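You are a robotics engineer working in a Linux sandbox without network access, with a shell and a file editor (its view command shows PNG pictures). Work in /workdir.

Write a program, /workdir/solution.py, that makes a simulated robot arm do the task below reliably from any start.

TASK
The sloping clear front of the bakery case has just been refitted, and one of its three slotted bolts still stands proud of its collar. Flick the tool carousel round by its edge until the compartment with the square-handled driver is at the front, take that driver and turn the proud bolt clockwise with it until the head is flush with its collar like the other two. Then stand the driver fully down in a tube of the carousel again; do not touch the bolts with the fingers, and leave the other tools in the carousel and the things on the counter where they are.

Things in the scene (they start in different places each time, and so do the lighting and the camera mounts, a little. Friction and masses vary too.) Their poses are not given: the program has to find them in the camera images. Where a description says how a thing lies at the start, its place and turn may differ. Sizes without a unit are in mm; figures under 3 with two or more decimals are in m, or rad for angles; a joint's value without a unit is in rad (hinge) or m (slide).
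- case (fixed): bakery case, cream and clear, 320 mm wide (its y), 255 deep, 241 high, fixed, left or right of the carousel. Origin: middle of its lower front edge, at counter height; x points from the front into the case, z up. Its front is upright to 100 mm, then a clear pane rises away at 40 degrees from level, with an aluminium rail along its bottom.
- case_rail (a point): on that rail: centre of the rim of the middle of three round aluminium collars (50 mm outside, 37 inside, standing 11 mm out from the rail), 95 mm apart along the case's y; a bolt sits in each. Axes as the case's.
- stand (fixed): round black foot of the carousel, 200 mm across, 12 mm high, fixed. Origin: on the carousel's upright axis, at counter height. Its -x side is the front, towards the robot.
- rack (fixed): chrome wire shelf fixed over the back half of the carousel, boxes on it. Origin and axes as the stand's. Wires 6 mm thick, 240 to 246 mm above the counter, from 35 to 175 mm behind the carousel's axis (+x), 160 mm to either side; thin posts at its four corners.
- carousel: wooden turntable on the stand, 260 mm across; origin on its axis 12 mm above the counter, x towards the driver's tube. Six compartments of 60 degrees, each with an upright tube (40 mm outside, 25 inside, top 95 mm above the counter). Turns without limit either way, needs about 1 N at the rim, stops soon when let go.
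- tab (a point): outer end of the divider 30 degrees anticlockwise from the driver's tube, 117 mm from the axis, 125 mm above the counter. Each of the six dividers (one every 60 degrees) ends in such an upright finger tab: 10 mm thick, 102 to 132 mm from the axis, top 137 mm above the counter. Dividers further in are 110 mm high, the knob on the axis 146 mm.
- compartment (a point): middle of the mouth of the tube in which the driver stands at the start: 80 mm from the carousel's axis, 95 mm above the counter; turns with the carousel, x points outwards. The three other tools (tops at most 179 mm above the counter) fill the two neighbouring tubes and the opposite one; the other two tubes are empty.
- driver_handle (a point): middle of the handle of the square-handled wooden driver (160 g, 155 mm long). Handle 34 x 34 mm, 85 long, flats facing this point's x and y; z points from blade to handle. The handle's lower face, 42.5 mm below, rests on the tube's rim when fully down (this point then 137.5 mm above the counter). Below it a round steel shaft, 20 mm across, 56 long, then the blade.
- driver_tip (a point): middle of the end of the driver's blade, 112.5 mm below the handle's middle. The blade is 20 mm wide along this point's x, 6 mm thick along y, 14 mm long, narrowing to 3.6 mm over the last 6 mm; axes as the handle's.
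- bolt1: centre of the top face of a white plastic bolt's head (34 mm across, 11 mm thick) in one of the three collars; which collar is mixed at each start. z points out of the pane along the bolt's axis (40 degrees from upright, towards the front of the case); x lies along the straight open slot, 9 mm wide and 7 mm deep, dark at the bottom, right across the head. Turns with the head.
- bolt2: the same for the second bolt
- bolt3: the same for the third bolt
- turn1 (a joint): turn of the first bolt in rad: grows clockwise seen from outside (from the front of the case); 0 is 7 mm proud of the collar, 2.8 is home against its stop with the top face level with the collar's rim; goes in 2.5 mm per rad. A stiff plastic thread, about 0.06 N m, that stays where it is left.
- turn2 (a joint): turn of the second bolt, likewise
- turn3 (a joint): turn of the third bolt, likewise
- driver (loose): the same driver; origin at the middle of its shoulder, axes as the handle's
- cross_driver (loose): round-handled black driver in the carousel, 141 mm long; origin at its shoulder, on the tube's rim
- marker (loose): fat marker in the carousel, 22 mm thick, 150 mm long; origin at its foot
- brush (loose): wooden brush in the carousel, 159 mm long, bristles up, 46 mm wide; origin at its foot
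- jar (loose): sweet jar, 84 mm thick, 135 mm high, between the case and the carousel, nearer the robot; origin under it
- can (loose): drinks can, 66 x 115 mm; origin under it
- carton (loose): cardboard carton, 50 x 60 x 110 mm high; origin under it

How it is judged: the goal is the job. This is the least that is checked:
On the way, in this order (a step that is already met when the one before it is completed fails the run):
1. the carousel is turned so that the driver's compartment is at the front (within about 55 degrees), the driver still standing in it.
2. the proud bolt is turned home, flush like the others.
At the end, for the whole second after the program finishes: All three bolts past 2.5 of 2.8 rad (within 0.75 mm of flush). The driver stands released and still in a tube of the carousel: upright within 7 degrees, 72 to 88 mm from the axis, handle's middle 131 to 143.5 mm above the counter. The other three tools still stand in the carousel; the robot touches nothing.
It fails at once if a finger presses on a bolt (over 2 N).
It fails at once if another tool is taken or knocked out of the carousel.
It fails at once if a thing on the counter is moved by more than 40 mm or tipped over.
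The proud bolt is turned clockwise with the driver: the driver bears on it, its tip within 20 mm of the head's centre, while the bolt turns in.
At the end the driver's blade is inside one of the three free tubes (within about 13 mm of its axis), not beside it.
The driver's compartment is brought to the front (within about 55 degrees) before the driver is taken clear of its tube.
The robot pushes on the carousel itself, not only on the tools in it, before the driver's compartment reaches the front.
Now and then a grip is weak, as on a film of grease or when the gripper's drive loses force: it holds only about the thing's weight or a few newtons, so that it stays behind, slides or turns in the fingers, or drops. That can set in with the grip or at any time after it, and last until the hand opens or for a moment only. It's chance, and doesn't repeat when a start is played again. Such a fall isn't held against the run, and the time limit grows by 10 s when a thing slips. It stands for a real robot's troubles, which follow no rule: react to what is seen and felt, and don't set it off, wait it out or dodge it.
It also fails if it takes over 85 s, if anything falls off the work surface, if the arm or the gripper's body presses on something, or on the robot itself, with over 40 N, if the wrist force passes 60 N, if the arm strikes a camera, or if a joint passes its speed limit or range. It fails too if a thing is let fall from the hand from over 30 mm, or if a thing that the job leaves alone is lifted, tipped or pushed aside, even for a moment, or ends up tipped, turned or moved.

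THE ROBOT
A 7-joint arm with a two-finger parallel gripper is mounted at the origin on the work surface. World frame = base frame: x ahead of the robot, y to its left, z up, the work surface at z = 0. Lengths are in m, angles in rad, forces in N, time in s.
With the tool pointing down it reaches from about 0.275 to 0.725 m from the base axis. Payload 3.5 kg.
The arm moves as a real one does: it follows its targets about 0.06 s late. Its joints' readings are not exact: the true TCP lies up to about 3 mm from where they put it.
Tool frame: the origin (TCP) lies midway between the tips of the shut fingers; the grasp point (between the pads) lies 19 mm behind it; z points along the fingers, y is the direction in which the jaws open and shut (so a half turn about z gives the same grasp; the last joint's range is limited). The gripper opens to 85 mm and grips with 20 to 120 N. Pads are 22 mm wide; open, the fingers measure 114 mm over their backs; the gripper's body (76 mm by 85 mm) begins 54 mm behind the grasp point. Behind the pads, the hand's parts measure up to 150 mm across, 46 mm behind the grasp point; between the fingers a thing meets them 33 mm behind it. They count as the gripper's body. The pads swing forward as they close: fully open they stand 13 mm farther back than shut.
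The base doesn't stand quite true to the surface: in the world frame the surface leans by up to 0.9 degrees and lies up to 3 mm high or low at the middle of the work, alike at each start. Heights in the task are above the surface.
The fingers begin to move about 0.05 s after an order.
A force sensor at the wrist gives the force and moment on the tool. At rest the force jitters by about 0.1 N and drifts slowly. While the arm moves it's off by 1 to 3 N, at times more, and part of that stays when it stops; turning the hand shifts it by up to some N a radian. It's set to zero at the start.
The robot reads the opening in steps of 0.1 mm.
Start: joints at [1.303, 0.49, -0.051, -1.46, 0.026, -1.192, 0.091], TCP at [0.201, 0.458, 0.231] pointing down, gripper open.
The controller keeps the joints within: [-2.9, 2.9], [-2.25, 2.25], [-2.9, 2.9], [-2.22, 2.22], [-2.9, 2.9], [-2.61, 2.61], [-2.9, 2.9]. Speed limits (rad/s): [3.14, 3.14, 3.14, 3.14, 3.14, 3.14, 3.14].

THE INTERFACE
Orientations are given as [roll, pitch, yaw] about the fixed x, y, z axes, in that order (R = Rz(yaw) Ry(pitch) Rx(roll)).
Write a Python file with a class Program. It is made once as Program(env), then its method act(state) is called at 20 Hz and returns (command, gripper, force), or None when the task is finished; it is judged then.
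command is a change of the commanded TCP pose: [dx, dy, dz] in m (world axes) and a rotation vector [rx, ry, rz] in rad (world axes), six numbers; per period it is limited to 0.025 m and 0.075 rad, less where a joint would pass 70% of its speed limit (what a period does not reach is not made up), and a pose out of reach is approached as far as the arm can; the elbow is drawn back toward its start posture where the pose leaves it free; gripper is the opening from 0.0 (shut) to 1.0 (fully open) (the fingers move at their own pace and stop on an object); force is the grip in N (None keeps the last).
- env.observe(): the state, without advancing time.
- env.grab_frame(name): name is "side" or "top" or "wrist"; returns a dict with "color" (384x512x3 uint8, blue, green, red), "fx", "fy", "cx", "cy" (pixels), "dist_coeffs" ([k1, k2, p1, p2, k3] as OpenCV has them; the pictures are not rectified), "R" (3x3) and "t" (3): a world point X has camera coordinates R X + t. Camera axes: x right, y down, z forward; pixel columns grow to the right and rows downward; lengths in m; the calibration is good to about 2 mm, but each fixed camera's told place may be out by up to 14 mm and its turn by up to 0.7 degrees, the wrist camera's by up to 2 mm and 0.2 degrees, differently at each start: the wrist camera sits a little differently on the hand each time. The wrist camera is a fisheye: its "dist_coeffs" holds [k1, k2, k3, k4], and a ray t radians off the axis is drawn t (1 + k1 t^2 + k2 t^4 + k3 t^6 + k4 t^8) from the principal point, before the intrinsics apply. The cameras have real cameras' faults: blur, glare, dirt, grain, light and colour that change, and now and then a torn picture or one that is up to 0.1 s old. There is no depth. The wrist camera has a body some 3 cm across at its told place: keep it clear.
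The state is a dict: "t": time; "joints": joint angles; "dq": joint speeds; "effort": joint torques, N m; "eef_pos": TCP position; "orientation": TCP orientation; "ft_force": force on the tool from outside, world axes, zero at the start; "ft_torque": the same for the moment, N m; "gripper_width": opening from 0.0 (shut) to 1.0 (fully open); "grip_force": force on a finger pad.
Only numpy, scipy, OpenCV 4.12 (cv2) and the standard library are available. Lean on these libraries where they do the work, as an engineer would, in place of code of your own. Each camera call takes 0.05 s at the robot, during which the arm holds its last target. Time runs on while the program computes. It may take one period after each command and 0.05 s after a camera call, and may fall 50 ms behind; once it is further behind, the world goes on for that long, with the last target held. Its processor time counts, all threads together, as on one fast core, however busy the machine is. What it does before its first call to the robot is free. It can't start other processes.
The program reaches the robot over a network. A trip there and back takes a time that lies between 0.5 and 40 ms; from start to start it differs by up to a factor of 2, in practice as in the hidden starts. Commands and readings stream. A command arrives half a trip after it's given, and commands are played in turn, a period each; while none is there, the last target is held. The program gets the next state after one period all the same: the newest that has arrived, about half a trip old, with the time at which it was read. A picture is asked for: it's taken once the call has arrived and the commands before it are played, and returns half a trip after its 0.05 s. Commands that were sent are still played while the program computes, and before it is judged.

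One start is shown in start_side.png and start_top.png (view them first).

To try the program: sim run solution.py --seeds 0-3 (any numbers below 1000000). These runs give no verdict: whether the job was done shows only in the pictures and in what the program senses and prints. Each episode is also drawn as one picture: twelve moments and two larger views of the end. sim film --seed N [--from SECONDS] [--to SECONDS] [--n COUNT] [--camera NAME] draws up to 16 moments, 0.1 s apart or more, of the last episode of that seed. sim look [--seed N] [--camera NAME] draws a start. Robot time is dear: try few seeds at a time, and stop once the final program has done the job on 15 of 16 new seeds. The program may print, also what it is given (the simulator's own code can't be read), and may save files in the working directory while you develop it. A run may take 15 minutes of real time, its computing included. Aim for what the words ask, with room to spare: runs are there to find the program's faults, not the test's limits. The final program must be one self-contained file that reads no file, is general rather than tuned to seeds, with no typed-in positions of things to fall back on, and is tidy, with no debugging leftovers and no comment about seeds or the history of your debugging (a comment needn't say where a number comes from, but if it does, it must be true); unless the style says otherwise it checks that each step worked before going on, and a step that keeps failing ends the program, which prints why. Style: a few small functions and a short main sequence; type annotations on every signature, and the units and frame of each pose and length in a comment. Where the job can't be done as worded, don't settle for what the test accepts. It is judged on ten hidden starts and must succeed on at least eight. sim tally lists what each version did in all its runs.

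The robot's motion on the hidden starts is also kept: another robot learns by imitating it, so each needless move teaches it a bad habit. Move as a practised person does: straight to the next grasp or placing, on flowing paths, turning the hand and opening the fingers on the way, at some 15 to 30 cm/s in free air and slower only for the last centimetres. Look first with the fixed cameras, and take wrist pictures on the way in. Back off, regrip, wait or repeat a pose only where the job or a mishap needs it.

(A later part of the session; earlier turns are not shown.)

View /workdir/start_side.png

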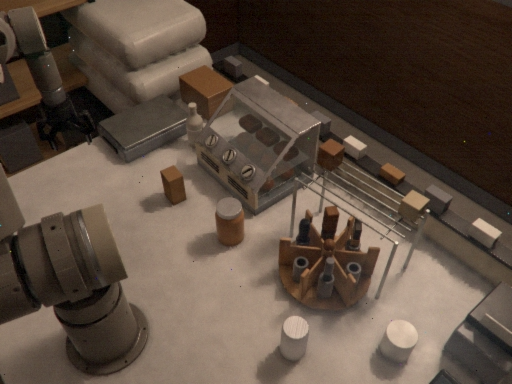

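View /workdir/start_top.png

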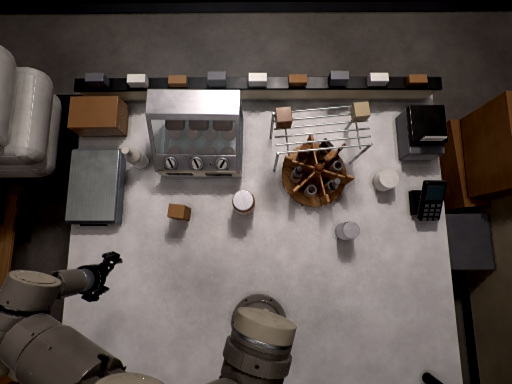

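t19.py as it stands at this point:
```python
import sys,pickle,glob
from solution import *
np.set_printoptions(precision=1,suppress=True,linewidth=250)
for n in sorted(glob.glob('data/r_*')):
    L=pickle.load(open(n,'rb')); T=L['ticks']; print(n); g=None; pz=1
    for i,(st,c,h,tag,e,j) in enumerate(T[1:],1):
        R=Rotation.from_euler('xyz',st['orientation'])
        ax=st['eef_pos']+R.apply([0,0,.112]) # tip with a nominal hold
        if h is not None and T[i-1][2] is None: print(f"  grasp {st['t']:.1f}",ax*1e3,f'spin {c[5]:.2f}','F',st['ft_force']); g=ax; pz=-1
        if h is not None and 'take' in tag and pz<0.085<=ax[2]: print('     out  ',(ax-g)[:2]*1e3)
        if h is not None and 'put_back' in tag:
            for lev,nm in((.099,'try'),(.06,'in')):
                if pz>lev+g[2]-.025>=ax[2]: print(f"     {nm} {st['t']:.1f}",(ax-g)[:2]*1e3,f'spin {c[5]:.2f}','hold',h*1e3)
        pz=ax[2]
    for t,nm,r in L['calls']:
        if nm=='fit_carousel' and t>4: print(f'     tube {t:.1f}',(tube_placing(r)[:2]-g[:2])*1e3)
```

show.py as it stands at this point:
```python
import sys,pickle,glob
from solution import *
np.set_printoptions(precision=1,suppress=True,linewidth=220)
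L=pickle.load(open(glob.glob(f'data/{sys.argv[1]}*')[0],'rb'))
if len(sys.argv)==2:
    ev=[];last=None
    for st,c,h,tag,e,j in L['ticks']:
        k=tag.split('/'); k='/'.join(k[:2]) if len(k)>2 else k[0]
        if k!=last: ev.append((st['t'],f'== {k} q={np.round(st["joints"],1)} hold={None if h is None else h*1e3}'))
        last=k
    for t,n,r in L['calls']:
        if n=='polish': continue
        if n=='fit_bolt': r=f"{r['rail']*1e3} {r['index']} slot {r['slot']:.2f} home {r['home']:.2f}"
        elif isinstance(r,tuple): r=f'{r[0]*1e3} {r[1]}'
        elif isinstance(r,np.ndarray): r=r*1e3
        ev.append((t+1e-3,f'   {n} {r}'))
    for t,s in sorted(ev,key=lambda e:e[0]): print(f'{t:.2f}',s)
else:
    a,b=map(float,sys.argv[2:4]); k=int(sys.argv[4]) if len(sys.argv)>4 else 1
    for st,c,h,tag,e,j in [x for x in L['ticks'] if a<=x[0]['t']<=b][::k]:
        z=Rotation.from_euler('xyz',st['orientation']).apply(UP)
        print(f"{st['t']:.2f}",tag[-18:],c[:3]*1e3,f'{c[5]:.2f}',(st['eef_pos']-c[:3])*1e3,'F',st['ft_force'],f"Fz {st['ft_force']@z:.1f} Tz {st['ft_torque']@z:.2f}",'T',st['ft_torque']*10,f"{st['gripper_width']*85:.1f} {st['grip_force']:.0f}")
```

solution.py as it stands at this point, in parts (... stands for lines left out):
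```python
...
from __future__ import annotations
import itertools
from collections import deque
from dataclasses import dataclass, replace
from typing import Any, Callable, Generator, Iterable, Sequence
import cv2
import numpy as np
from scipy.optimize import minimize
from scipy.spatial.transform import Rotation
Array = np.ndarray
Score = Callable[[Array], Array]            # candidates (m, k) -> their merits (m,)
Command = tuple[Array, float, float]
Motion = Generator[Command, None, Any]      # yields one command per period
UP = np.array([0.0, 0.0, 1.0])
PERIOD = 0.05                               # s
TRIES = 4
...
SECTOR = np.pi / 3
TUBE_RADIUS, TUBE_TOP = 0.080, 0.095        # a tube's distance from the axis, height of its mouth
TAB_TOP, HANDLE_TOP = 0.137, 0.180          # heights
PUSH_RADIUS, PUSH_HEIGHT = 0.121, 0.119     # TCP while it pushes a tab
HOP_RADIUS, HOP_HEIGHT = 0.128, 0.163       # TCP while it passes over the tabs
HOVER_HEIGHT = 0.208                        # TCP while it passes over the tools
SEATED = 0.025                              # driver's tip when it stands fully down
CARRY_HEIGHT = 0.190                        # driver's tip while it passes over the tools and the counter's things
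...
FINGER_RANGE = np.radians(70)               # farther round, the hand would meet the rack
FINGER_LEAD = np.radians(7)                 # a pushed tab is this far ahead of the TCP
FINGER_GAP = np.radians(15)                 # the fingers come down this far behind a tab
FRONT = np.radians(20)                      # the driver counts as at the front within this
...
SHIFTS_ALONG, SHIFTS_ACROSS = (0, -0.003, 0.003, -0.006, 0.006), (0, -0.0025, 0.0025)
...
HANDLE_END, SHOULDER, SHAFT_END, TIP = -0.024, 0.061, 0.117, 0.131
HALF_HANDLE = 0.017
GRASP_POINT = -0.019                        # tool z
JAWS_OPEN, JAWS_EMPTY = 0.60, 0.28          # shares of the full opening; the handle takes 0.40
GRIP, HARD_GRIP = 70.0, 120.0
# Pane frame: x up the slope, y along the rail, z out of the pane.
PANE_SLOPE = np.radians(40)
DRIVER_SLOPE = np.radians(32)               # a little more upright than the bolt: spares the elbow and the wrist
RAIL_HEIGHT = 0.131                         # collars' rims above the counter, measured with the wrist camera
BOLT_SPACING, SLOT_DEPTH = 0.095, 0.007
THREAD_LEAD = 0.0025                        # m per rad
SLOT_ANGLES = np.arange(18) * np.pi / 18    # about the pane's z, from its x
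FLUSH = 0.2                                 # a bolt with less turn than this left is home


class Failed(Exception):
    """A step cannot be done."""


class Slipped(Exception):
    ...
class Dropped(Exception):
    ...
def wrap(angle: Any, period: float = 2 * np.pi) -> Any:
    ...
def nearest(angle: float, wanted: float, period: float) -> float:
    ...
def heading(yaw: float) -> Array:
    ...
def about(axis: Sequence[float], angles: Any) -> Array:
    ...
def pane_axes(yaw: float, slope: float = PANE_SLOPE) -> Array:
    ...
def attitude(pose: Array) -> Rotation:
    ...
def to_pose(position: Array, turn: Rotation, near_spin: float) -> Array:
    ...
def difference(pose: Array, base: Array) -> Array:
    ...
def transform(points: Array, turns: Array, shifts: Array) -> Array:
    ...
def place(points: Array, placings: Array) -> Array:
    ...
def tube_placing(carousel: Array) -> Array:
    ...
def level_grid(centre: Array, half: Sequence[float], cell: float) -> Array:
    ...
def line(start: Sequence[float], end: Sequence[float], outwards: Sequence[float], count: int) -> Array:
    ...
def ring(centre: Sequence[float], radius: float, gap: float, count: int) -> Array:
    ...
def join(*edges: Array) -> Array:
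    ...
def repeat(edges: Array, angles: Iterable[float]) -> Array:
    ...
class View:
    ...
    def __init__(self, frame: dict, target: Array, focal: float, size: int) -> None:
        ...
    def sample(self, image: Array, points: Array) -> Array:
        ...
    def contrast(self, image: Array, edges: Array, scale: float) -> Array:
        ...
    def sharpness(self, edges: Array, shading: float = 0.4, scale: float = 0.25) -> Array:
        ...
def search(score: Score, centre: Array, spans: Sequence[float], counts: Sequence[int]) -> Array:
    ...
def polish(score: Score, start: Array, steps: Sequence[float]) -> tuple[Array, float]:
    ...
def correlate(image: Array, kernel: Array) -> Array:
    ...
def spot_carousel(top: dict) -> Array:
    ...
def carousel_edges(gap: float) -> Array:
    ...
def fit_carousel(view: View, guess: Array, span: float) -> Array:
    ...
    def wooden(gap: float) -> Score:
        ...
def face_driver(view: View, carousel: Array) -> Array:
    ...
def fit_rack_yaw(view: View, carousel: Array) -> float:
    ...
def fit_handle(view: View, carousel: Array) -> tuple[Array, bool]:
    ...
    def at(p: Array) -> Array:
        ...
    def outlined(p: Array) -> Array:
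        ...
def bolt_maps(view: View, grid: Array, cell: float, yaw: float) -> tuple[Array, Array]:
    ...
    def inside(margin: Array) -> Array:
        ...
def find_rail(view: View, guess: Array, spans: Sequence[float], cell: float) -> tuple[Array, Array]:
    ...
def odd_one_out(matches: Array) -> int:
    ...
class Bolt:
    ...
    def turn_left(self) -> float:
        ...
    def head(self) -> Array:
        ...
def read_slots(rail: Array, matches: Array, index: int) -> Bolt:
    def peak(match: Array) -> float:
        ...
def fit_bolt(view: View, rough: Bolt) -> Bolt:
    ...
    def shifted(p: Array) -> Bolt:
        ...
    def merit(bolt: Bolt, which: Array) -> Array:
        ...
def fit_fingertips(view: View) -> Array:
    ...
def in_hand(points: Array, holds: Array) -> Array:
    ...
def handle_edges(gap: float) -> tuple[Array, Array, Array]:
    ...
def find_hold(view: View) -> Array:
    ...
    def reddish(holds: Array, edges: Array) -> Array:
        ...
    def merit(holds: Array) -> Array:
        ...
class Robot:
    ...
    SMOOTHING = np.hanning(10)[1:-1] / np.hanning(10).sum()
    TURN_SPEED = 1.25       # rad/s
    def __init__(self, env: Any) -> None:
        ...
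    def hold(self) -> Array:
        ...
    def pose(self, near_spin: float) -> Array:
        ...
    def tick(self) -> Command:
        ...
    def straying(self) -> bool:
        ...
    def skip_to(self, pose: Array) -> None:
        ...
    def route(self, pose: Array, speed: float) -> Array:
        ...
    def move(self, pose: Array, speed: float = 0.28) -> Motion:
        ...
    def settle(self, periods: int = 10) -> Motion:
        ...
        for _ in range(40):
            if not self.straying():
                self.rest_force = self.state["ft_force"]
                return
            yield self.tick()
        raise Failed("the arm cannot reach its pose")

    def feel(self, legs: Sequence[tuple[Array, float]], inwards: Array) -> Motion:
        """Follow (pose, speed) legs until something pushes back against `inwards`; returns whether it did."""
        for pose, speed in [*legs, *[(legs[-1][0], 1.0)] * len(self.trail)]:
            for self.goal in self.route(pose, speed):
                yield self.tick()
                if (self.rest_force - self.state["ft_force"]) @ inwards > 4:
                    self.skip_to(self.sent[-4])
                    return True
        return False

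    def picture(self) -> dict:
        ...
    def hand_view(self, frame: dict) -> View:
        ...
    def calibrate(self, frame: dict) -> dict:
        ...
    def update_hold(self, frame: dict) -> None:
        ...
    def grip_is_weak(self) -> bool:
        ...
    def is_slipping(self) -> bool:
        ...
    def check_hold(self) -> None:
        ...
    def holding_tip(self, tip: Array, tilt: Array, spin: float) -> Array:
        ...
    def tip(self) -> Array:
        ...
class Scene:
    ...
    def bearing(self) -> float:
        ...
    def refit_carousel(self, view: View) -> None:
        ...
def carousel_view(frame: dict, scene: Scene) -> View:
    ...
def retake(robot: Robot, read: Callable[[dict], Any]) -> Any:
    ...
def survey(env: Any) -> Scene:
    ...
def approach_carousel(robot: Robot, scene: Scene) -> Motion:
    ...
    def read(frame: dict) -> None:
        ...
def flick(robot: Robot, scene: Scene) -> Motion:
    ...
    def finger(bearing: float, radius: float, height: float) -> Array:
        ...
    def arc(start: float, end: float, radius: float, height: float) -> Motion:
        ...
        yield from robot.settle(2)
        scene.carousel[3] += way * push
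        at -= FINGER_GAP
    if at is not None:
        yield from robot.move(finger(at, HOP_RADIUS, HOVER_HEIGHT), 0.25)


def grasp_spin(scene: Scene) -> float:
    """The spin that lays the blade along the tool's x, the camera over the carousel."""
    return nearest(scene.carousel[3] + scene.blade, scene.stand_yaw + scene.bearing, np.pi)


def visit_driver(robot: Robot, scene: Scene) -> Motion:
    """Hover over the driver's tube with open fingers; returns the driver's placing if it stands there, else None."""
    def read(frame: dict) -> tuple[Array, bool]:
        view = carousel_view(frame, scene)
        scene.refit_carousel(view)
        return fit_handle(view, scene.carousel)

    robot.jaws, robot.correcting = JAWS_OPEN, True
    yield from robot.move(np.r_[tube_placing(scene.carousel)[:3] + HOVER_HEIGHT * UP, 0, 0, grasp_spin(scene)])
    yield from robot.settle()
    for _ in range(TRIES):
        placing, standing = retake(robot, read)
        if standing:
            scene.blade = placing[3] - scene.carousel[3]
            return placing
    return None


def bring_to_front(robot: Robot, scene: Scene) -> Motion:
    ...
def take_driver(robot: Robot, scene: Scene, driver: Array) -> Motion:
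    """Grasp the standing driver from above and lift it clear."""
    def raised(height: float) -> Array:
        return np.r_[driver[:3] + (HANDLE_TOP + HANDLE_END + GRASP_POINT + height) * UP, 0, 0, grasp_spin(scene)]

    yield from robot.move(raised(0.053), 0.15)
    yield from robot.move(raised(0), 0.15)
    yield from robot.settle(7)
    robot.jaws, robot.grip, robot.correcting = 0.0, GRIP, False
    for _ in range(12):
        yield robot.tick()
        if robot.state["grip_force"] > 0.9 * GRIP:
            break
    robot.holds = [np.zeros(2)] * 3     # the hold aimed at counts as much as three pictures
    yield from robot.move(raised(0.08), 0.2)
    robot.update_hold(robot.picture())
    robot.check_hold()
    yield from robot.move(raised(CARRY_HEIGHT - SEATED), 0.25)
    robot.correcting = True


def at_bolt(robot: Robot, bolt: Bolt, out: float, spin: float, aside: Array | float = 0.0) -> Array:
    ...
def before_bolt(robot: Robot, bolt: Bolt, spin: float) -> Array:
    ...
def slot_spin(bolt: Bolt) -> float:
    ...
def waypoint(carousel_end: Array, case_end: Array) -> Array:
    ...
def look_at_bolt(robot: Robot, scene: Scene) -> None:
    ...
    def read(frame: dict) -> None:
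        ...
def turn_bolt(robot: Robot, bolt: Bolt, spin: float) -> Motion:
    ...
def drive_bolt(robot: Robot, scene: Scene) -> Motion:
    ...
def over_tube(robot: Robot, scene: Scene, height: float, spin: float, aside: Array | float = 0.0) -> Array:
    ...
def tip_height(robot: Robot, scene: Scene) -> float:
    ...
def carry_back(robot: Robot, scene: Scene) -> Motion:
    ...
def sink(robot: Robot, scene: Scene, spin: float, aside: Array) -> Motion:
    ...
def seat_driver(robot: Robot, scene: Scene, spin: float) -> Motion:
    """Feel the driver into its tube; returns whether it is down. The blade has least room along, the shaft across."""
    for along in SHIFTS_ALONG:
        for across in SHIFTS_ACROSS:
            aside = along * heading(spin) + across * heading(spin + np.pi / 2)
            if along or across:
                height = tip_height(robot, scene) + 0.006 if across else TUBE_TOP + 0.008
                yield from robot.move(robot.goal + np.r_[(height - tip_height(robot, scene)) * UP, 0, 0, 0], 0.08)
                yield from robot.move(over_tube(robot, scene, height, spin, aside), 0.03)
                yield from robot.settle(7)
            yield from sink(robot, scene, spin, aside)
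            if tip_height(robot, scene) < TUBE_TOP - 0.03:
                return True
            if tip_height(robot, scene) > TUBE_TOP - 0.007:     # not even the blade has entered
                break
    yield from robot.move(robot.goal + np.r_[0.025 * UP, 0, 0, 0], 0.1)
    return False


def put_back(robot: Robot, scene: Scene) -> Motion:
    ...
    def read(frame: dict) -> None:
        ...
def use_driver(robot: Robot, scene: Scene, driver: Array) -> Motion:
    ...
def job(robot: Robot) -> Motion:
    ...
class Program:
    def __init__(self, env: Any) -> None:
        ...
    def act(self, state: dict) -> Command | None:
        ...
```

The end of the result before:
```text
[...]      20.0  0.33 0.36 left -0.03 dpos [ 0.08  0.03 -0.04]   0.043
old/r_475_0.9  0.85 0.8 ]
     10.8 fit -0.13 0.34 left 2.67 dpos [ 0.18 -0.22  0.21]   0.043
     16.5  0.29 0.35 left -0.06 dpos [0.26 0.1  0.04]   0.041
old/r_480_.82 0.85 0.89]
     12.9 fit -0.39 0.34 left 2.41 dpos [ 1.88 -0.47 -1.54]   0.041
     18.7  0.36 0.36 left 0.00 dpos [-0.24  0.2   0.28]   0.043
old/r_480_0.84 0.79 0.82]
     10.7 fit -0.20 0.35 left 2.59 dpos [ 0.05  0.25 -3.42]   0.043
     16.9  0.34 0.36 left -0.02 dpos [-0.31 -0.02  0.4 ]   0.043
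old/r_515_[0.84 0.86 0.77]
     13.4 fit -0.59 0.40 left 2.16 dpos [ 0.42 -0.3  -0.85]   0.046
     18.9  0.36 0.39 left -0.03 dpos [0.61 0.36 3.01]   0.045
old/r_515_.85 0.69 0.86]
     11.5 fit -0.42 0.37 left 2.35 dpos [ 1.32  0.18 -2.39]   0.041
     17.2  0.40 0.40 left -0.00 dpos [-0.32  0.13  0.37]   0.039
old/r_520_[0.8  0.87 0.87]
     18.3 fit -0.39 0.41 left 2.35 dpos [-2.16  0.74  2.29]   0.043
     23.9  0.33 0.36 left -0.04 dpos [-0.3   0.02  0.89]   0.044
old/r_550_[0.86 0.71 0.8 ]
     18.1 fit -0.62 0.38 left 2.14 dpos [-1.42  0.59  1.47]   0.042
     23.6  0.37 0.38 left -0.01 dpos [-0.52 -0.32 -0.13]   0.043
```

```bash
cd /workdir && cat > ed.py <<'E'
s=open('solution.py').read()
def rep(a,b):
    global s
    assert s.count(a)==1,(s.count(a),a)
    s=s.replace(a,b)
rep("FLUSH = 0.2                                 #","FLUSH = 0.15                                #")
rep("for pose, speed in [*legs, *[(legs[-1][0], 1.0)] * len(self.trail)]:","for pose, speed in legs + legs[-1:] * len(self.trail):")
rep("legs: Sequence[tuple[Array, float]]","legs: list[tuple[Array, float]]")
rep("""    robot.holds = [np.zeros(2)] * 3     # the hold aimed at counts as much as three pictures
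""","""    robot.holds = [np.zeros(2)] * 3     # the hold aimed at counts as much as three pictures
    robot.check_hold()
""")
open('solution.py','w').write(s)
E
python3 ed.py; cat > crook.py <<'E'

_take=take_driver; _N=[0]
def take_driver(robot,scene,driver):
    _N[0]+=1
    if _N[0]>1:
        yield from _take(robot,scene,driver); return
    sp=grasp_spin(scene); P=-0.33
    def raised(h):
        turn=attitude(np.r_[0,0,0,0,0,sp])*Rotation.from_rotvec([0,-P,0])
        return to_pose(driver[:3]+(HANDLE_TOP+HANDLE_END+0.004+h)*UP-turn.apply(GRASP_POINT*UP),turn,sp)
    yield from robot.move(raised(0.06),0.15); yield from robot.move(raised(0),0.1); yield from robot.settle()
    robot.jaws,robot.grip,robot.correcting=0.0,GRIP,False
    for _ in range(10): yield robot.tick()
    robot.holds=[np.array([0.004,P])]
    yield from robot.move(raised(0.165),0.2); robot.correcting=True
E
cat solution.py crook.py hook.py > dev.py; mv data/r_* old/; sim run dev.py --seeds 15-16; python3 t19.py
```

```text
seed 15: ran (51.27 s)
  peaks (forces smoothed over 0.04 s; joint_speed as a share of its limit): {'wrist_N': 22.71, 'joint_speed': 0.49}
  printed:
    the grip is failing: standing the driver in its tube to take it anew
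    done: the bolt is home and the driver stands in its tube
    r_520_190_109 grip jumps [(10.2, 13), (10.5, 119), (34.2, 65)] holds [[0, -446], [5, -274], [5, -273], [1, -435], [-1, -3], [-2, 8], [-2, 10], [-1, 8], [-2, 8], [-2, 8]]
seed 16: ran (38.28 s)
  peaks (forces smoothed over 0.04 s; joint_speed as a share of its limit): {'wrist_N': 22.95, 'joint_speed': 0.43}
  printed:
    the grip is failing: standing the driver in its tube to take it anew
    stopped: the driver does not go into its tube
    r_495_-340_126 grip jumps [] holds [[1, -343], [-1, -324], [-6, -509], [-7, -502], [-6, -508], [-6, -507]]
seed 15 drawn, picture: /workdir/pics/film_25_15.png
seed 16 drawn, picture: /workdir/pics/film_25_16.png
2 run
data/r_495_-340_126.pkl
  grasp 11.6 [ 475.2 -297.1   28.1] spin 0.47 F [1.  0.6 2. ]
     out   [ 0.4 -0.3]
     tube 9.6 [-38.3 -21.8]
     tube 16.6 [-37.7 -23. ]
     tube 22.0 [-35.4 -15.7]
     tube 26.9 [-30.4  -2.6]
     tube 32.4 [-25.9   2.5]
data/r_520_190_109.pkl
  grasp 10.2 [485.1 170.4  34.6] spin -0.11 F [0.2 1.1 1.9]
     out   [-2.2 -1.9]
     try 15.7 [-38.7 -29. ] spin -1.46 hold [   5.  -273.1]
     try 16.8 [-39.1 -25.9] spin -1.46 hold [   5.  -273.1]
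     try 18.0 [-38.2 -31.4] spin -1.46 hold [   5.  -273.1]
     try 19.3 [-39.1 -22.5] spin -1.46 hold [   5.  -273.1]
     try 20.7 [-37.5 -34.3] spin -1.46 hold [   5.  -273.1]
     try 25.8 [-36.4 -45.1] spin -1.46 hold [   0.8 -435.2]
     in 27.2 [-36.2 -45.7] spin -1.46 hold [   0.8 -435.2]
  grasp 34.2 [446.1 163.6  23. ] spin 1.66 F [-3.3 -0.3 18.1]
     out   [-3.4 -1.1]
     try 46.8 [-2.   3.4] spin -0.42 hold [-1.1  4.4]
     in 48.0 [-1.7  3.4] spin -0.42 hold [-1.1  4.4]
     tube 8.2 [-3.5 15.3]
     tube 14.9 [-3.7 12.1]
     tube 21.6 [-2.3 10.3]
     tube 33.0 [-0.1  2.6]
     tube 46.1 [-1.5  3.2]
     tube 49.9 [-0.8  2.6]
```

```bash
cd /workdir && cat hand.py; python3 hand.py r_495_-340 r_520_190; python3 show.py r_495_-340 | tail -22; python3 show.py r_520_190 | sed -n 8,40p;  python3 show.py r_520_190 27 34.5 4 | cut -c1-170
```

View /workdir/pics/film_25_16.png

```text
import sys,pickle,glob
from solution import *
import solution as S
np.set_printoptions(precision=1,suppress=True,linewidth=220)
rows=[]
for n in sys.argv[1:]:
    L=pickle.load(open(glob.glob(f'data/{n}*')[0],'rb')); m,e=L['mount']; row=[]
    for f in L['frames']:
        h=[x[2] for x in L['ticks'] if x[0]['t']<f['time']]
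        if f['name']!='wrist' or not h or h[-1] is None: continue
        v=View(f|m|{'t':m['t']+e},GRASP_POINT*UP,300,240); p=find_hold(v); print(n,round(f["time"],1),p*1e3)
        im=cv2.resize(np.clip(np.exp(v.tone)-20,0,255).astype(np.uint8),None,fx=3,fy=3,interpolation=cv2.INTER_CUBIC)
        pts=np.vstack([join(*handle_edges(.001)).mean(0),ring([0,0,SHAFT_END],.01,0,24)[0][[20,21,22,23,0,1,2,3,4]],[[.01,0,TIP]]])
        for q in cv2.perspectiveTransform(in_hand(pts,p[None]).astype(np.float32),v.projection)[0]: cv2.circle(im,tuple(((q+.5)*48-8).astype(int)),16,(0,255,0),-1,cv2.LINE_AA,4)
        row.append(im[30:600,210:510])
    rows.append(np.hstack((row+[row[0]*0]*6)[:6]))
cv2.imwrite('data/m.png',np.vstack(rows))
r_495_-340 13.7 [   1.1 -342.8]
r_495_-340 15.0 [  -1.2 -324. ]
r_495_-340 16.6 [  -5.6 -509.3]
r_495_-340 22.0 [  -6.5 -502.1]
r_495_-340 26.9 [  -5.8 -507.6]
r_495_-340 32.4 [  -5.8 -507.5]
r_520_190 11.9 [   0.5 -445.6]
r_520_190 12.7 [   4.9 -273.5]
r_520_190 14.9 [   5.  -272.8]
r_520_190 21.6 [   0.8 -435.2]
r_520_190 34.6 [-0.8 -2.9]
r_520_190 35.9 [-1.9  8.5]
r_520_190 37.1 [-2.3 10.3]
r_520_190 42.8 [-1.1  7.8]
r_520_190 45.1 [-2.1  7.7]
r_520_190 46.1 [-2.1  8.1]
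3.53    face_driver [ 513.5 -338.9   -7.1  302. ]
3.53    fit_rack_yaw -0.04999999999999999
3.53    fit_handle [ 589.3 -316.3   -7.1 1041.8] True
8.64 == bring_to_front/visit_driver q=[-0.8  0.8  0.2 -1.1 -0.2 -1.2 -1.6] hold=None
9.59 == use_driver/take_driver q=[-0.5  0.6  0.  -1.4 -0.  -1.2 -1. ] hold=None
9.59    fit_carousel [ 514.1 -339.9   -8.8 2875.9]
9.59    fit_handle [ 437.5 -316.8   -7.7 3612.5] True
11.07 == use_driver q=[-0.8  0.6  0.1 -1.6  0.3 -0.9 -1.4] hold=None
11.57 == use_driver/take_driver q=[-0.8  0.6  0.1 -1.6  0.3 -0.9 -1.4] hold=[   4. -330.]
12.42 == use_driver/drive_bolt q=[-0.8  0.4  0.1 -1.4  0.3 -1.2 -1.3] hold=[   4. -330.]
13.72 == use_driver/put_back q=[-0.3  0.   0.2 -1.9  0.2 -1.  -2. ] hold=[   2.5 -336.4]
13.72    find_hold [   1.1 -342.8]
14.98    find_hold [  -1.2 -324. ]
16.65    fit_carousel [ 514.8 -340.6   -7.1 2881.9]
16.65    find_hold [  -5.6 -509.3]
21.97    fit_carousel [ 514.8 -340.4   -8.5 2788.9]
21.97    find_hold [  -6.5 -502.1]
26.93    fit_carousel [ 513.4 -340.8   -5.6 2602.5]
26.93    find_hold [  -5.8 -507.6]
32.35    fit_carousel [ 514.5 -341.1   -7.7 2522.5]
32.35    find_hold [  -5.8 -507.5]
36.97 ==  q=[-0.9  0.7  0.3 -1.2  0.3 -1.5 -2. ] hold=[  -5.9 -506.6]
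1.78    fit_rack_yaw -0.09999999999999998
1.78    fit_handle [ 596.9  163.1   -1.5 -507.3] True
6.95 == bring_to_front/visit_driver q=[ 0.8  0.8 -0.2 -1.2  0.2 -1.1  1.8] hold=None
8.25 == use_driver/take_driver q=[ 0.5  0.5 -0.  -1.6  0.  -1.1  0.6] hold=None
8.25    fit_carousel [  522.1   187.6    -0.  -3032.1]
8.25    fit_handle [  443.2   176.1    -1.  -3256.2] True
9.72 == use_driver q=[ 0.9  0.5 -0.3 -2.  -0.1 -0.4  0.9] hold=None
10.22 == use_driver/take_driver q=[ 0.9  0.5 -0.3 -2.  -0.1 -0.4  0.9] hold=[   4. -330.]
11.07 == use_driver/drive_bolt q=[ 1.   0.3 -0.4 -1.8 -0.1 -0.8  0.8] hold=[   4. -330.]
11.92 == use_driver/put_back q=[ 0.8  0.1 -0.6 -2.  -0.2 -0.6  0.6] hold=[   0.5 -445.6]
11.92    find_hold [   0.5 -445.6]
12.74    find_hold [   4.9 -273.5]
14.86    fit_carousel [  521.4   188.7    -3.3 -2977.8]
14.86    find_hold [   5.  -272.8]
21.63    fit_carousel [  522.4   189.3    -1.1 -2948.4]
21.63    find_hold [   0.8 -435.2]
29.95 == visit_driver q=[ 0.8  0.7 -0.2 -1.5 -0.3 -1.2  2.3] hold=None
33.00 == use_driver/take_driver q=[ 0.3  0.4  0.2 -1.7 -0.1 -1.1 -1.1] hold=None
33.00    fit_carousel [  523.    188.     -0.8 -2865.1]
33.00    fit_handle [  446.7   163.4    -1.3 -1485.2] True
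34.57    find_hold [-0.8 -2.9]
34.99 == use_driver/drive_bolt q=[ 0.4  0.4  0.1 -1.6 -0.  -1.2 -1.2] hold=[-0.2 -0.7]
35.94    find_hold [-1.9  8.5]
37.11    odd_one_out 2
37.11    fit_bolt [ 543.1 -282.   128.3  -28. ] 2 slot -0.06 home 0.39
37.11    find_hold [-2.3 10.3]
42.83 == use_driver/put_back q=[-0.   0.3 -0.5 -1.8  0.6 -0.7  2.1] hold=[-0.9  3.4]
42.83    fit_bolt [ 542.7 -280.4  129.   -34.1] 2 slot 0.34 home 0.32
42.83    find_hold [-1.1  7.8]
45.10    find_hold [-2.1  7.7]
46.07    fit_carousel [  521.6   188.7    -0.6 -2864.8]
46.07    find_hold [-2.1  8.1]
49.33 == visit_driver q=[ 0.5  0.5 -0.1 -1.6  0.  -1.   0.9] hold=None
27.00 t_driver/sink/feel [443.8 171.9 174. ] -1.46 [ 0.1 -0.3  3.2] F [-0.1  1.2 -1.3] Fz 0.7 Tz 0.00 T [ 9.2  1.1 -0.1] 32.6 119
27.20 t_driver/sink/feel [443.8 171.9 168.2] -1.46 [-0.  -0.2  3.2] F [-0.4  0.6 -0.7] Fz 0.4 Tz 0.02 T [ 8.3  0.6 -0.1] 32.6 119
27.40 t_driver/sink/feel [443.8 171.9 162.3] -1.46 [-0.  -0.2  3.3] F [-0.3  0.3 -0.2] Fz 0.0 Tz 0.03 T [ 7.4  0.7 -0.3] 32.6 119
27.60 driver/sink/settle [443.8 171.9 162.3] -1.46 [-0.  -0.5 -2.2] F [-1.6 -1.3  3.6] Fz -2.8 Tz -0.01 T [ 3.4  3.7 -1.4] 32.6 120
27.80 t_driver/sink/feel [443.8 171.9 162.3] -1.46 [-0.6 -0.4 -1.4] F [ 0.5 -0.2 -2.8] Fz 2.6 Tz 0.05 T [10.5 -2.2  1. ] 32.6 119
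28.00 t_driver/sink/feel [443.8 171.9 160.1] -1.46 [-0.5 -0.3  1.5] F [-0.2 -1.  -2.7] Fz 2.9 Tz 0.03 T [ 8.6  0.4 -0.1] 32.6 120
28.20 driver/sink/settle [443.8 171.9 161. ] -1.46 [ 0.3  0.3 -0.6] F [-4.4 -3.4  4.4] Fz -2.8 Tz -0.12 T [-2.2 12.1 -4.4] 32.6 120
28.40 t_driver/sink/feel [443.8 171.9 160.8] -1.46 [-0.1  0.5 -0.4] F [-1.  -1.1 -2.2] Fz 2.4 Tz 0.01 T [ 9.4  2.9 -1. ] 32.6 120
28.60 t_driver/sink/feel [443.8 171.9 157.5] -1.46 [-0.1  0.5  3. ] F [-1.1 -1.3 -3.3] Fz 3.4 Tz 0.02 T [ 9.2  3.4 -1.3] 32.6 120
28.80 driver/sink/settle [443.8 171.9 159.7] -1.46 [ 0.2  0.4 -1. ] F [-2.3 -2.8 -3.1] Fz 3.8 Tz -0.06 T [ 5.8  7.9 -2.7] 32.6 120
29.00 t_driver/sink/feel [443.8 171.9 159.1] -1.46 [-0.   0.4  0.2] F [-1.9 -1.  -2.5] Fz 2.6 Tz -0.03 T [10.5  6.1 -1.9] 32.6 120
29.20 t_driver/sink/feel [443.8 171.9 154.8] -1.46 [0.1 0.3 4.5] F [-5.8 -0.6  0.1] Fz -0.1 Tz -0.13 T [ 9.4 15.  -5. ] 32.6 120
29.40 driver/sink/settle [443.8 171.9 158.4] -1.46 [ 0.3 -0.6  0. ] F [-3.2 -2.  -4.7] Fz 5.0 Tz -0.05 T [12.1  8.8 -2.8] 32.6 119
29.60 er/put_back/settle [443.8 171.9 158.4] -1.46 [ 0.9 -0.8  0.8] F [-0.3 -1.   1.3] Fz -0.7 Tz 0.03 T [ 3.6 -0.  -0.1] 43.3 0
29.80 iver/put_back/move [443.8 171.9 162.6] -1.46 [ 0.8 -0.8 -3.1] F [ 0.  -1.   0.5] Fz -0.1 Tz 0.02 T [ 4.   0.1 -0.1] 51.0 0
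30.00 visit_driver/move [443.8 171.9 190.7] -1.45 [ -0.1  -1.6 -18.6] F [-0.2 -0.8  0.2] Fz 0.1 Tz 0.01 T [ 4.1  0.3 -0.1] 51.0 0
30.20 visit_driver/move [443.8 172.  206.2] -1.31 [ 0.8  1.3 -2.7] F [-0.3 -0.7  1.8] Fz -1.4 Tz 0.02 T [ 3.4  0.3 -0.2] 51.0 0
30.40 visit_driver/move [443.8 172.1 206.4] -1.06 [0.7 1.  2.6] F [-0.7 -0.4  1.1] Fz -0.9 Tz 0.02 T [ 3.3  0.  -0.1] 51.0 0
30.60 visit_driver/move [443.7 172.2 206.4] -0.81 [ 0.1 -0.2  1.1] F [-0.6 -1.5  0.9] Fz -0.4 Tz 0.02 T [ 3.3  0.2 -0.2] 51.0 0
30.80 visit_driver/move [443.7 172.4 206.4] -0.57 [ 0.2 -0.3  0.9] F [-0.9 -0.6  0.8] Fz -0.6 Tz 0.04 T [ 3.  -0.  -0.3] 51.0 0
31.00 visit_driver/move [443.7 172.5 206.4] -0.32 [ 0.9 -0.9  1. ] F [ 0.3 -1.   1. ] Fz -0.7 Tz 0.02 T [ 2.5  0.2 -0.2] 51.0 0
31.20 visit_driver/move [443.7 172.6 206.4] -0.08 [ 0.6 -0.8  0.7] F [ 0.2 -0.4  0.8] Fz -0.7 Tz 0.02 T [ 2.4  0.1 -0.2] 51.0 0
31.40 visit_driver/move [443.7 172.8 206.4] 0.17 [ 0.4 -0.6  0.5] F [-0.2 -0.6  0.8] Fz -0.7 Tz 0.02 T [ 2.1  0.1 -0.2] 51.0 0
31.60 visit_driver/move [443.7 172.9 206.4] 0.42 [ 0.3 -0.5  0.3] F [ 0.6 -0.2  0.6] Fz -0.5 Tz -0.00 T [1.7 0.1 0.1] 51.0 0
31.80 visit_driver/move [443.7 173.  206.4] 0.66 [ 0.2 -0.5  0.2] F [0.5 0.8 0.4] Fz -0.5 Tz -0.01 T [1.5 0.1 0.1] 51.0 0
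32.00 visit_driver/move [443.6 173.1 206.4] 0.91 [ 0.1 -0.4  0.2] F [-0.4  0.3  0.3] Fz -0.4 Tz 0.00 T [ 1.3  0.2 -0. ] 51.0 0
32.20 visit_driver/move [443.6 173.3 206.4] 1.16 [ 0.1 -0.4  0.1] F [ 0.2 -1.   1.1] Fz -1.0 Tz 0.00 T [ 1.   0.2 -0. ] 51.0 0
32.40 visit_driver/move [443.6 173.4 206.4] 1.40 [ 0.  -0.3  0.1] F [0.6 0.1 0.3] Fz -0.3 Tz 0.01 T [ 0.6  0.1 -0.1] 51.0 0
32.60 isit_driver/settle [443.6 173.5 206.4] 1.62 [ 0.  -0.3  0.1] F [-0.3  0.1  1. ] Fz -1.0 Tz -0.01 T [ 0.3 -0.   0.1] 51.0 0
32.80 isit_driver/settle [443.6 173.6 206.4] 1.68 [-0.3  0.1 -0. ] F [-0.   0.4  1.3] Fz -1.3 Tz 0.00 T [ 0.1 -0.3  0. ] 51.0 0
33.00 r/take_driver/move [443.6 173.5 206.3] 1.68 [-0.7  0.1 -0.5] F [0.  0.4 0.4] Fz -0.4 Tz -0.01 T [0.  0.  0.1] 51.0 0
33.27 r/take_driver/move [445.1 168.5 196.6] 1.67 [-1.9  5.5  5.9] F [-0.3  0.5  1.7] Fz -1.7 Tz -0.01 T [0.1 0.  0.1] 51.0 0
33.47 r/take_driver/move [446.6 163.5 172.1] 1.66 [ 0.4  2.4 13.7] F [-0.4  0.4  0.8] Fz -0.8 Tz -0.00 T [-0.1 -0.   0. ] 51.0 0
33.67 take_driver/settle [446.7 163.4 146.6] 1.66 [-0.3 -0.1 12. ] F [-0.1 -0.1  1.1] Fz -1.1 Tz -0.01 T [ 0.  -0.2  0.1] 51.0 0
33.87 take_driver/settle [446.7 163.4 135.9] 1.66 [-1.2 -0.1  0.4] F [-0.7  0.1 -0.8] Fz 0.8 Tz -0.01 T [-0.  -0.2  0.1] 51.0 0
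34.07 driver/take_driver [446.7 163.4 135.7] 1.66 [-1.6 -0.4 -1.8] F [-0.5 -0.6  0.2] Fz -0.2 Tz -0.02 T [-0.   0.1  0.2] 47.5 0
34.27 r/take_driver/move [446.7 163.4 140. ] 1.66 [-0.1  0.4 -4.9] F [-0.6  0.2  2.8] Fz -2.8 Tz -0.01 T [0.7 0.1 0.1] 33.3 69
34.47 r/take_driver/move [446.7 163.4 170.7] 1.66 [ -2.4  -0.  -25.1] F [-0.6  0.8 -3.2] Fz 3.2 Tz 0.01 T [ 2.9 -2.2 -0.1] 33.3 69
```

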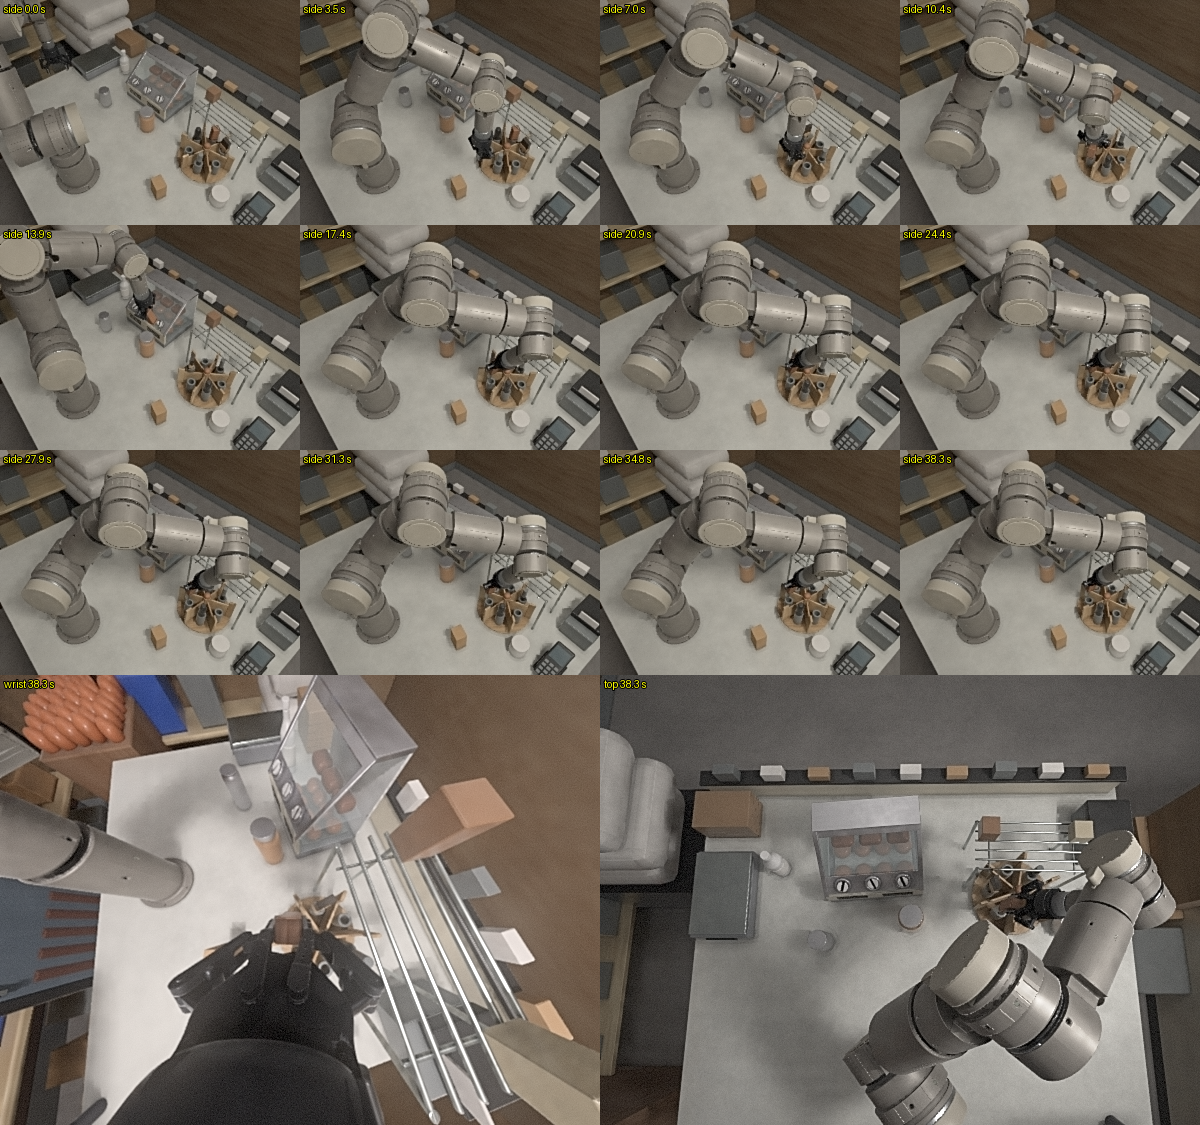

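View /workdir/data/m.png

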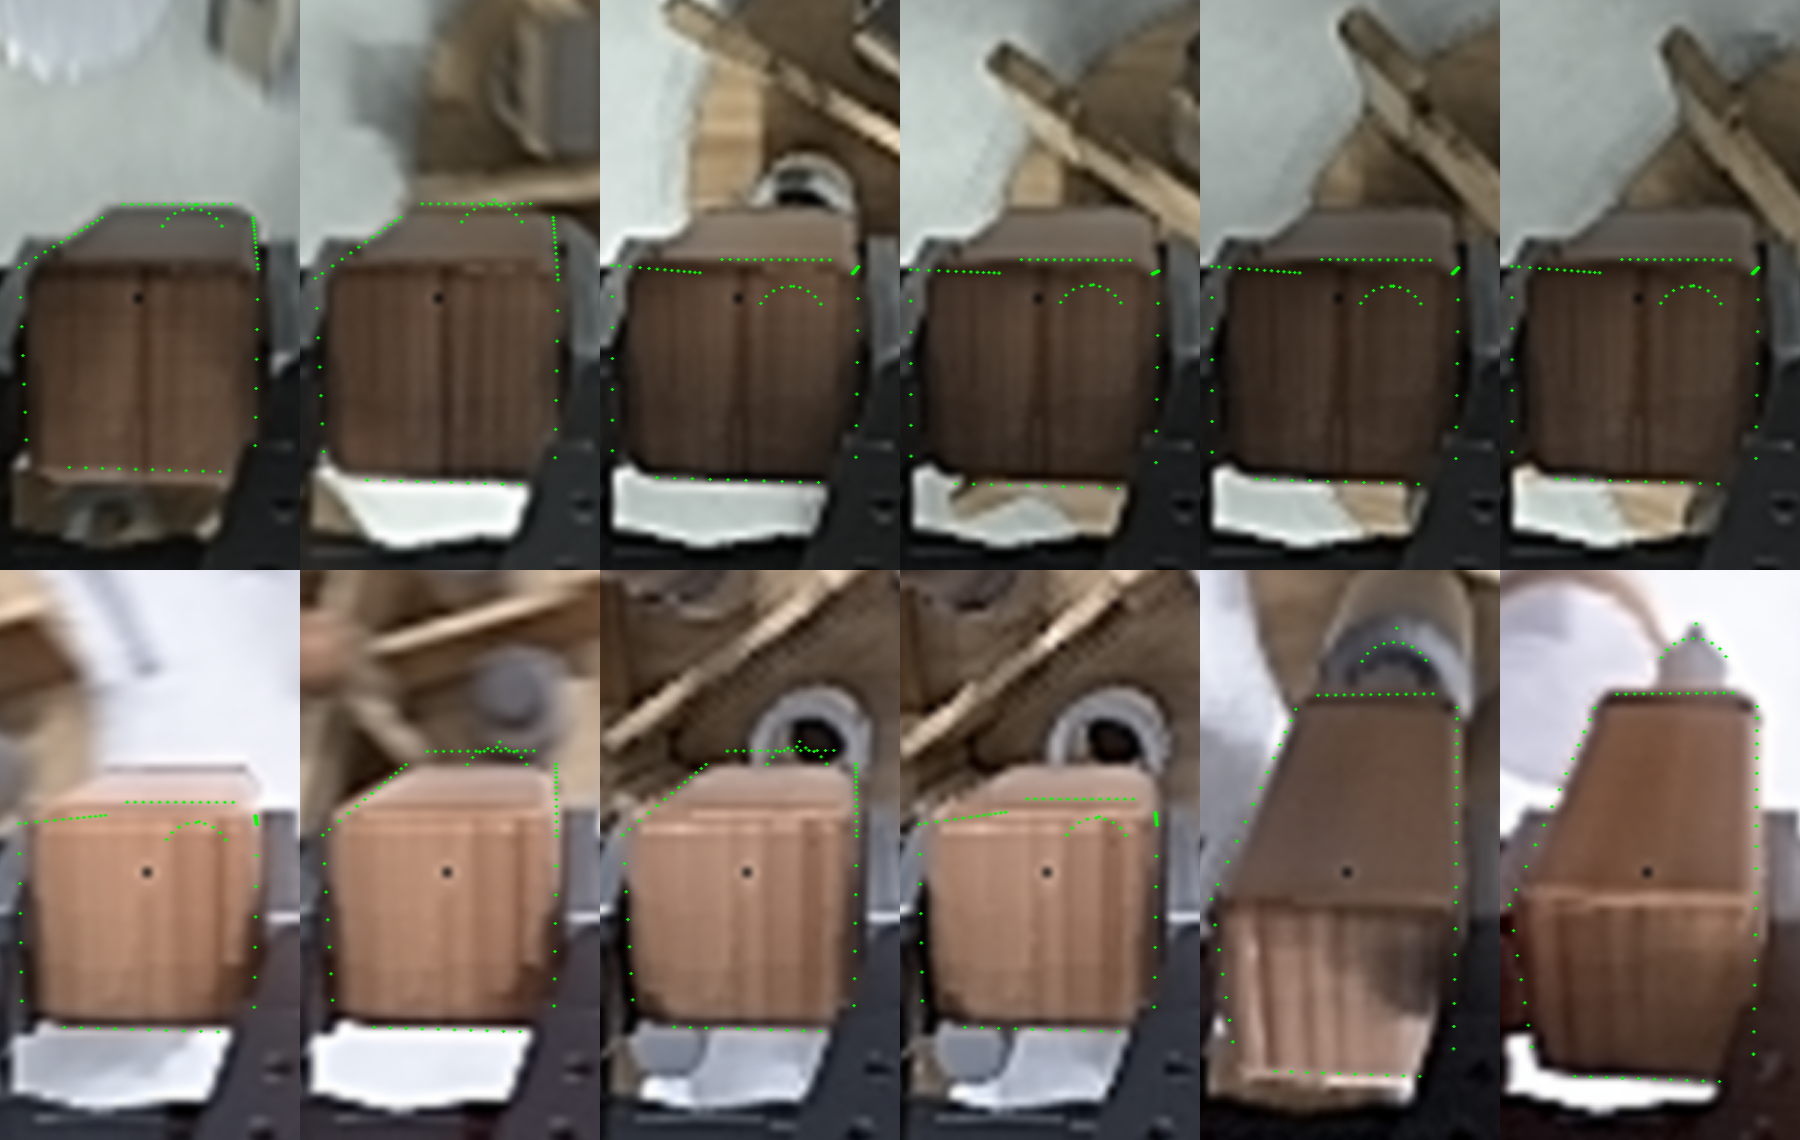

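```bash
cd /workdir && cat > ed.py <<'E'
s=open('solution.py').read()
def rep(a,b,n=1):
    global s
    assert s.count(a)==n,(s.count(a),a)
    s=s.replace(a,b)
rep('''def grasp_spin(scene: Scene) -> float:
    """The spin that lays the blade along the tool's x, the camera over the carousel."""
    return nearest(scene.carousel[3] + scene.blade, scene.stand_yaw + scene.bearing, np.pi)
''','''def grasp_spin(robot: Robot, scene: Scene) -> float:
    """The spin that lays the blade along the tool's x, the camera over the carousel; a close call goes to the nearer."""
    inwards = scene.stand_yaw + scene.bearing
    return nearest(scene.carousel[3] + scene.blade, np.clip(robot.goal[5], inwards - 0.2, inwards + 0.2), np.pi)
''')
rep("HOVER_HEIGHT * UP, 0, 0, grasp_spin(scene)])","HOVER_HEIGHT * UP, 0, 0, grasp_spin(robot, scene)])")
rep("0, 0, grasp_spin(scene)]\n\n","0, 0, spin]\n\n    spin = grasp_spin(robot, scene)\n")
rep("""            if tip_height(robot, scene) < TUBE_TOP - 0.03:
""","""            if tip_height(robot, scene) < SEATED + 0.02:
""")
open('solution.py','w').write(s)
E
python3 ed.py; cat > gather.py <<'E'

import pickle
def job(robot):
    scene=survey(robot.env); driver=yield from bring_to_front(robot,scene); out=[]
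    sp=nearest(driver[3],np.pi/2*np.sign(robot.goal[5]),np.pi/2)
    if abs(sp)>1.9: sp-=np.sign(sp)*np.pi/2
    for P,S in ((-0.4,0.004),(-0.25,0.010),(-0.12,0.0),(0.18,0.014),(0.36,0.005)):
        def raised(h,side=0):
            turn=attitude(np.r_[0,0,0,0,0,sp])*Rotation.from_rotvec([0,-P,0])
            return to_pose(driver[:3]+[0,side,0]+(HANDLE_TOP+HANDLE_END+h)*UP-turn.apply((GRASP_POINT+S)*UP),turn,sp)
        yield from robot.move(raised(0.06),0.15); yield from robot.settle(4); yield from robot.move(raised(0),0.12); yield from robot.settle()
        robot.jaws=0.0
        for _ in range(9): yield robot.tick()
        for h,side,v in ((0.03,0,.1),(0.1,0,.1),(0.17,0,.2),(0.17,-0.2*np.sign(driver[1]),.28),(0.17,0,.28)):
            yield from robot.move(raised(h,side),v); yield from robot.settle(5)
            f=robot.picture(); out.append((f|robot.mount|{'t':robot.mount['t']+robot.mount_error},(S,P)))
        yield from robot.move(raised(0.09),0.2); yield from robot.settle()
        hit=yield from robot.feel([(raised(0.045),0.03),(raised(0.01),0.08),(raised(-0.003),0.03)],-UP)
        pickle.dump(out,open(f'/workdir/data/g_{driver[0]*1e3:.0f}.pkl','wb'))
        if robot.goal[2]>raised(0.025)[2]: print('missed',P); return
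        robot.jaws=JAWS_OPEN; yield from robot.settle(5); yield from robot.move(raised(0.06),0.15)
        yield from robot.move(np.r_[driver[:3]+HOVER_HEIGHT*UP,0,0,sp]); yield from robot.settle()
        v=carousel_view(robot.picture(),scene); scene.refit_carousel(v); driver,_=fit_handle(v,scene.carousel); sp=nearest(driver[3],sp,np.pi/2)
E
cat solution.py gather.py > dev.py; sim run dev.py --seeds 17-18; ls data/g_*
```

```text
seed 17: ran (29.84 s)
  peaks (forces smoothed over 0.04 s; joint_speed as a share of its limit): {'wrist_N': 13.02, 'joint_speed': 0.46}
  printed:
    missed -0.25
seed 18: ran (67.93 s)
  peaks (forces smoothed over 0.04 s; joint_speed as a share of its limit): {'wrist_N': 24.31, 'joint_speed': 0.6}
seed 17 drawn, picture: /workdir/pics/film_27_17.png
seed 18 drawn, picture: /workdir/pics/film_27_18.png
2 run
data/g_427.pkl
data/g_428.pkl
data/g_429.pkl
data/g_431.pkl
data/g_496.pkl
```

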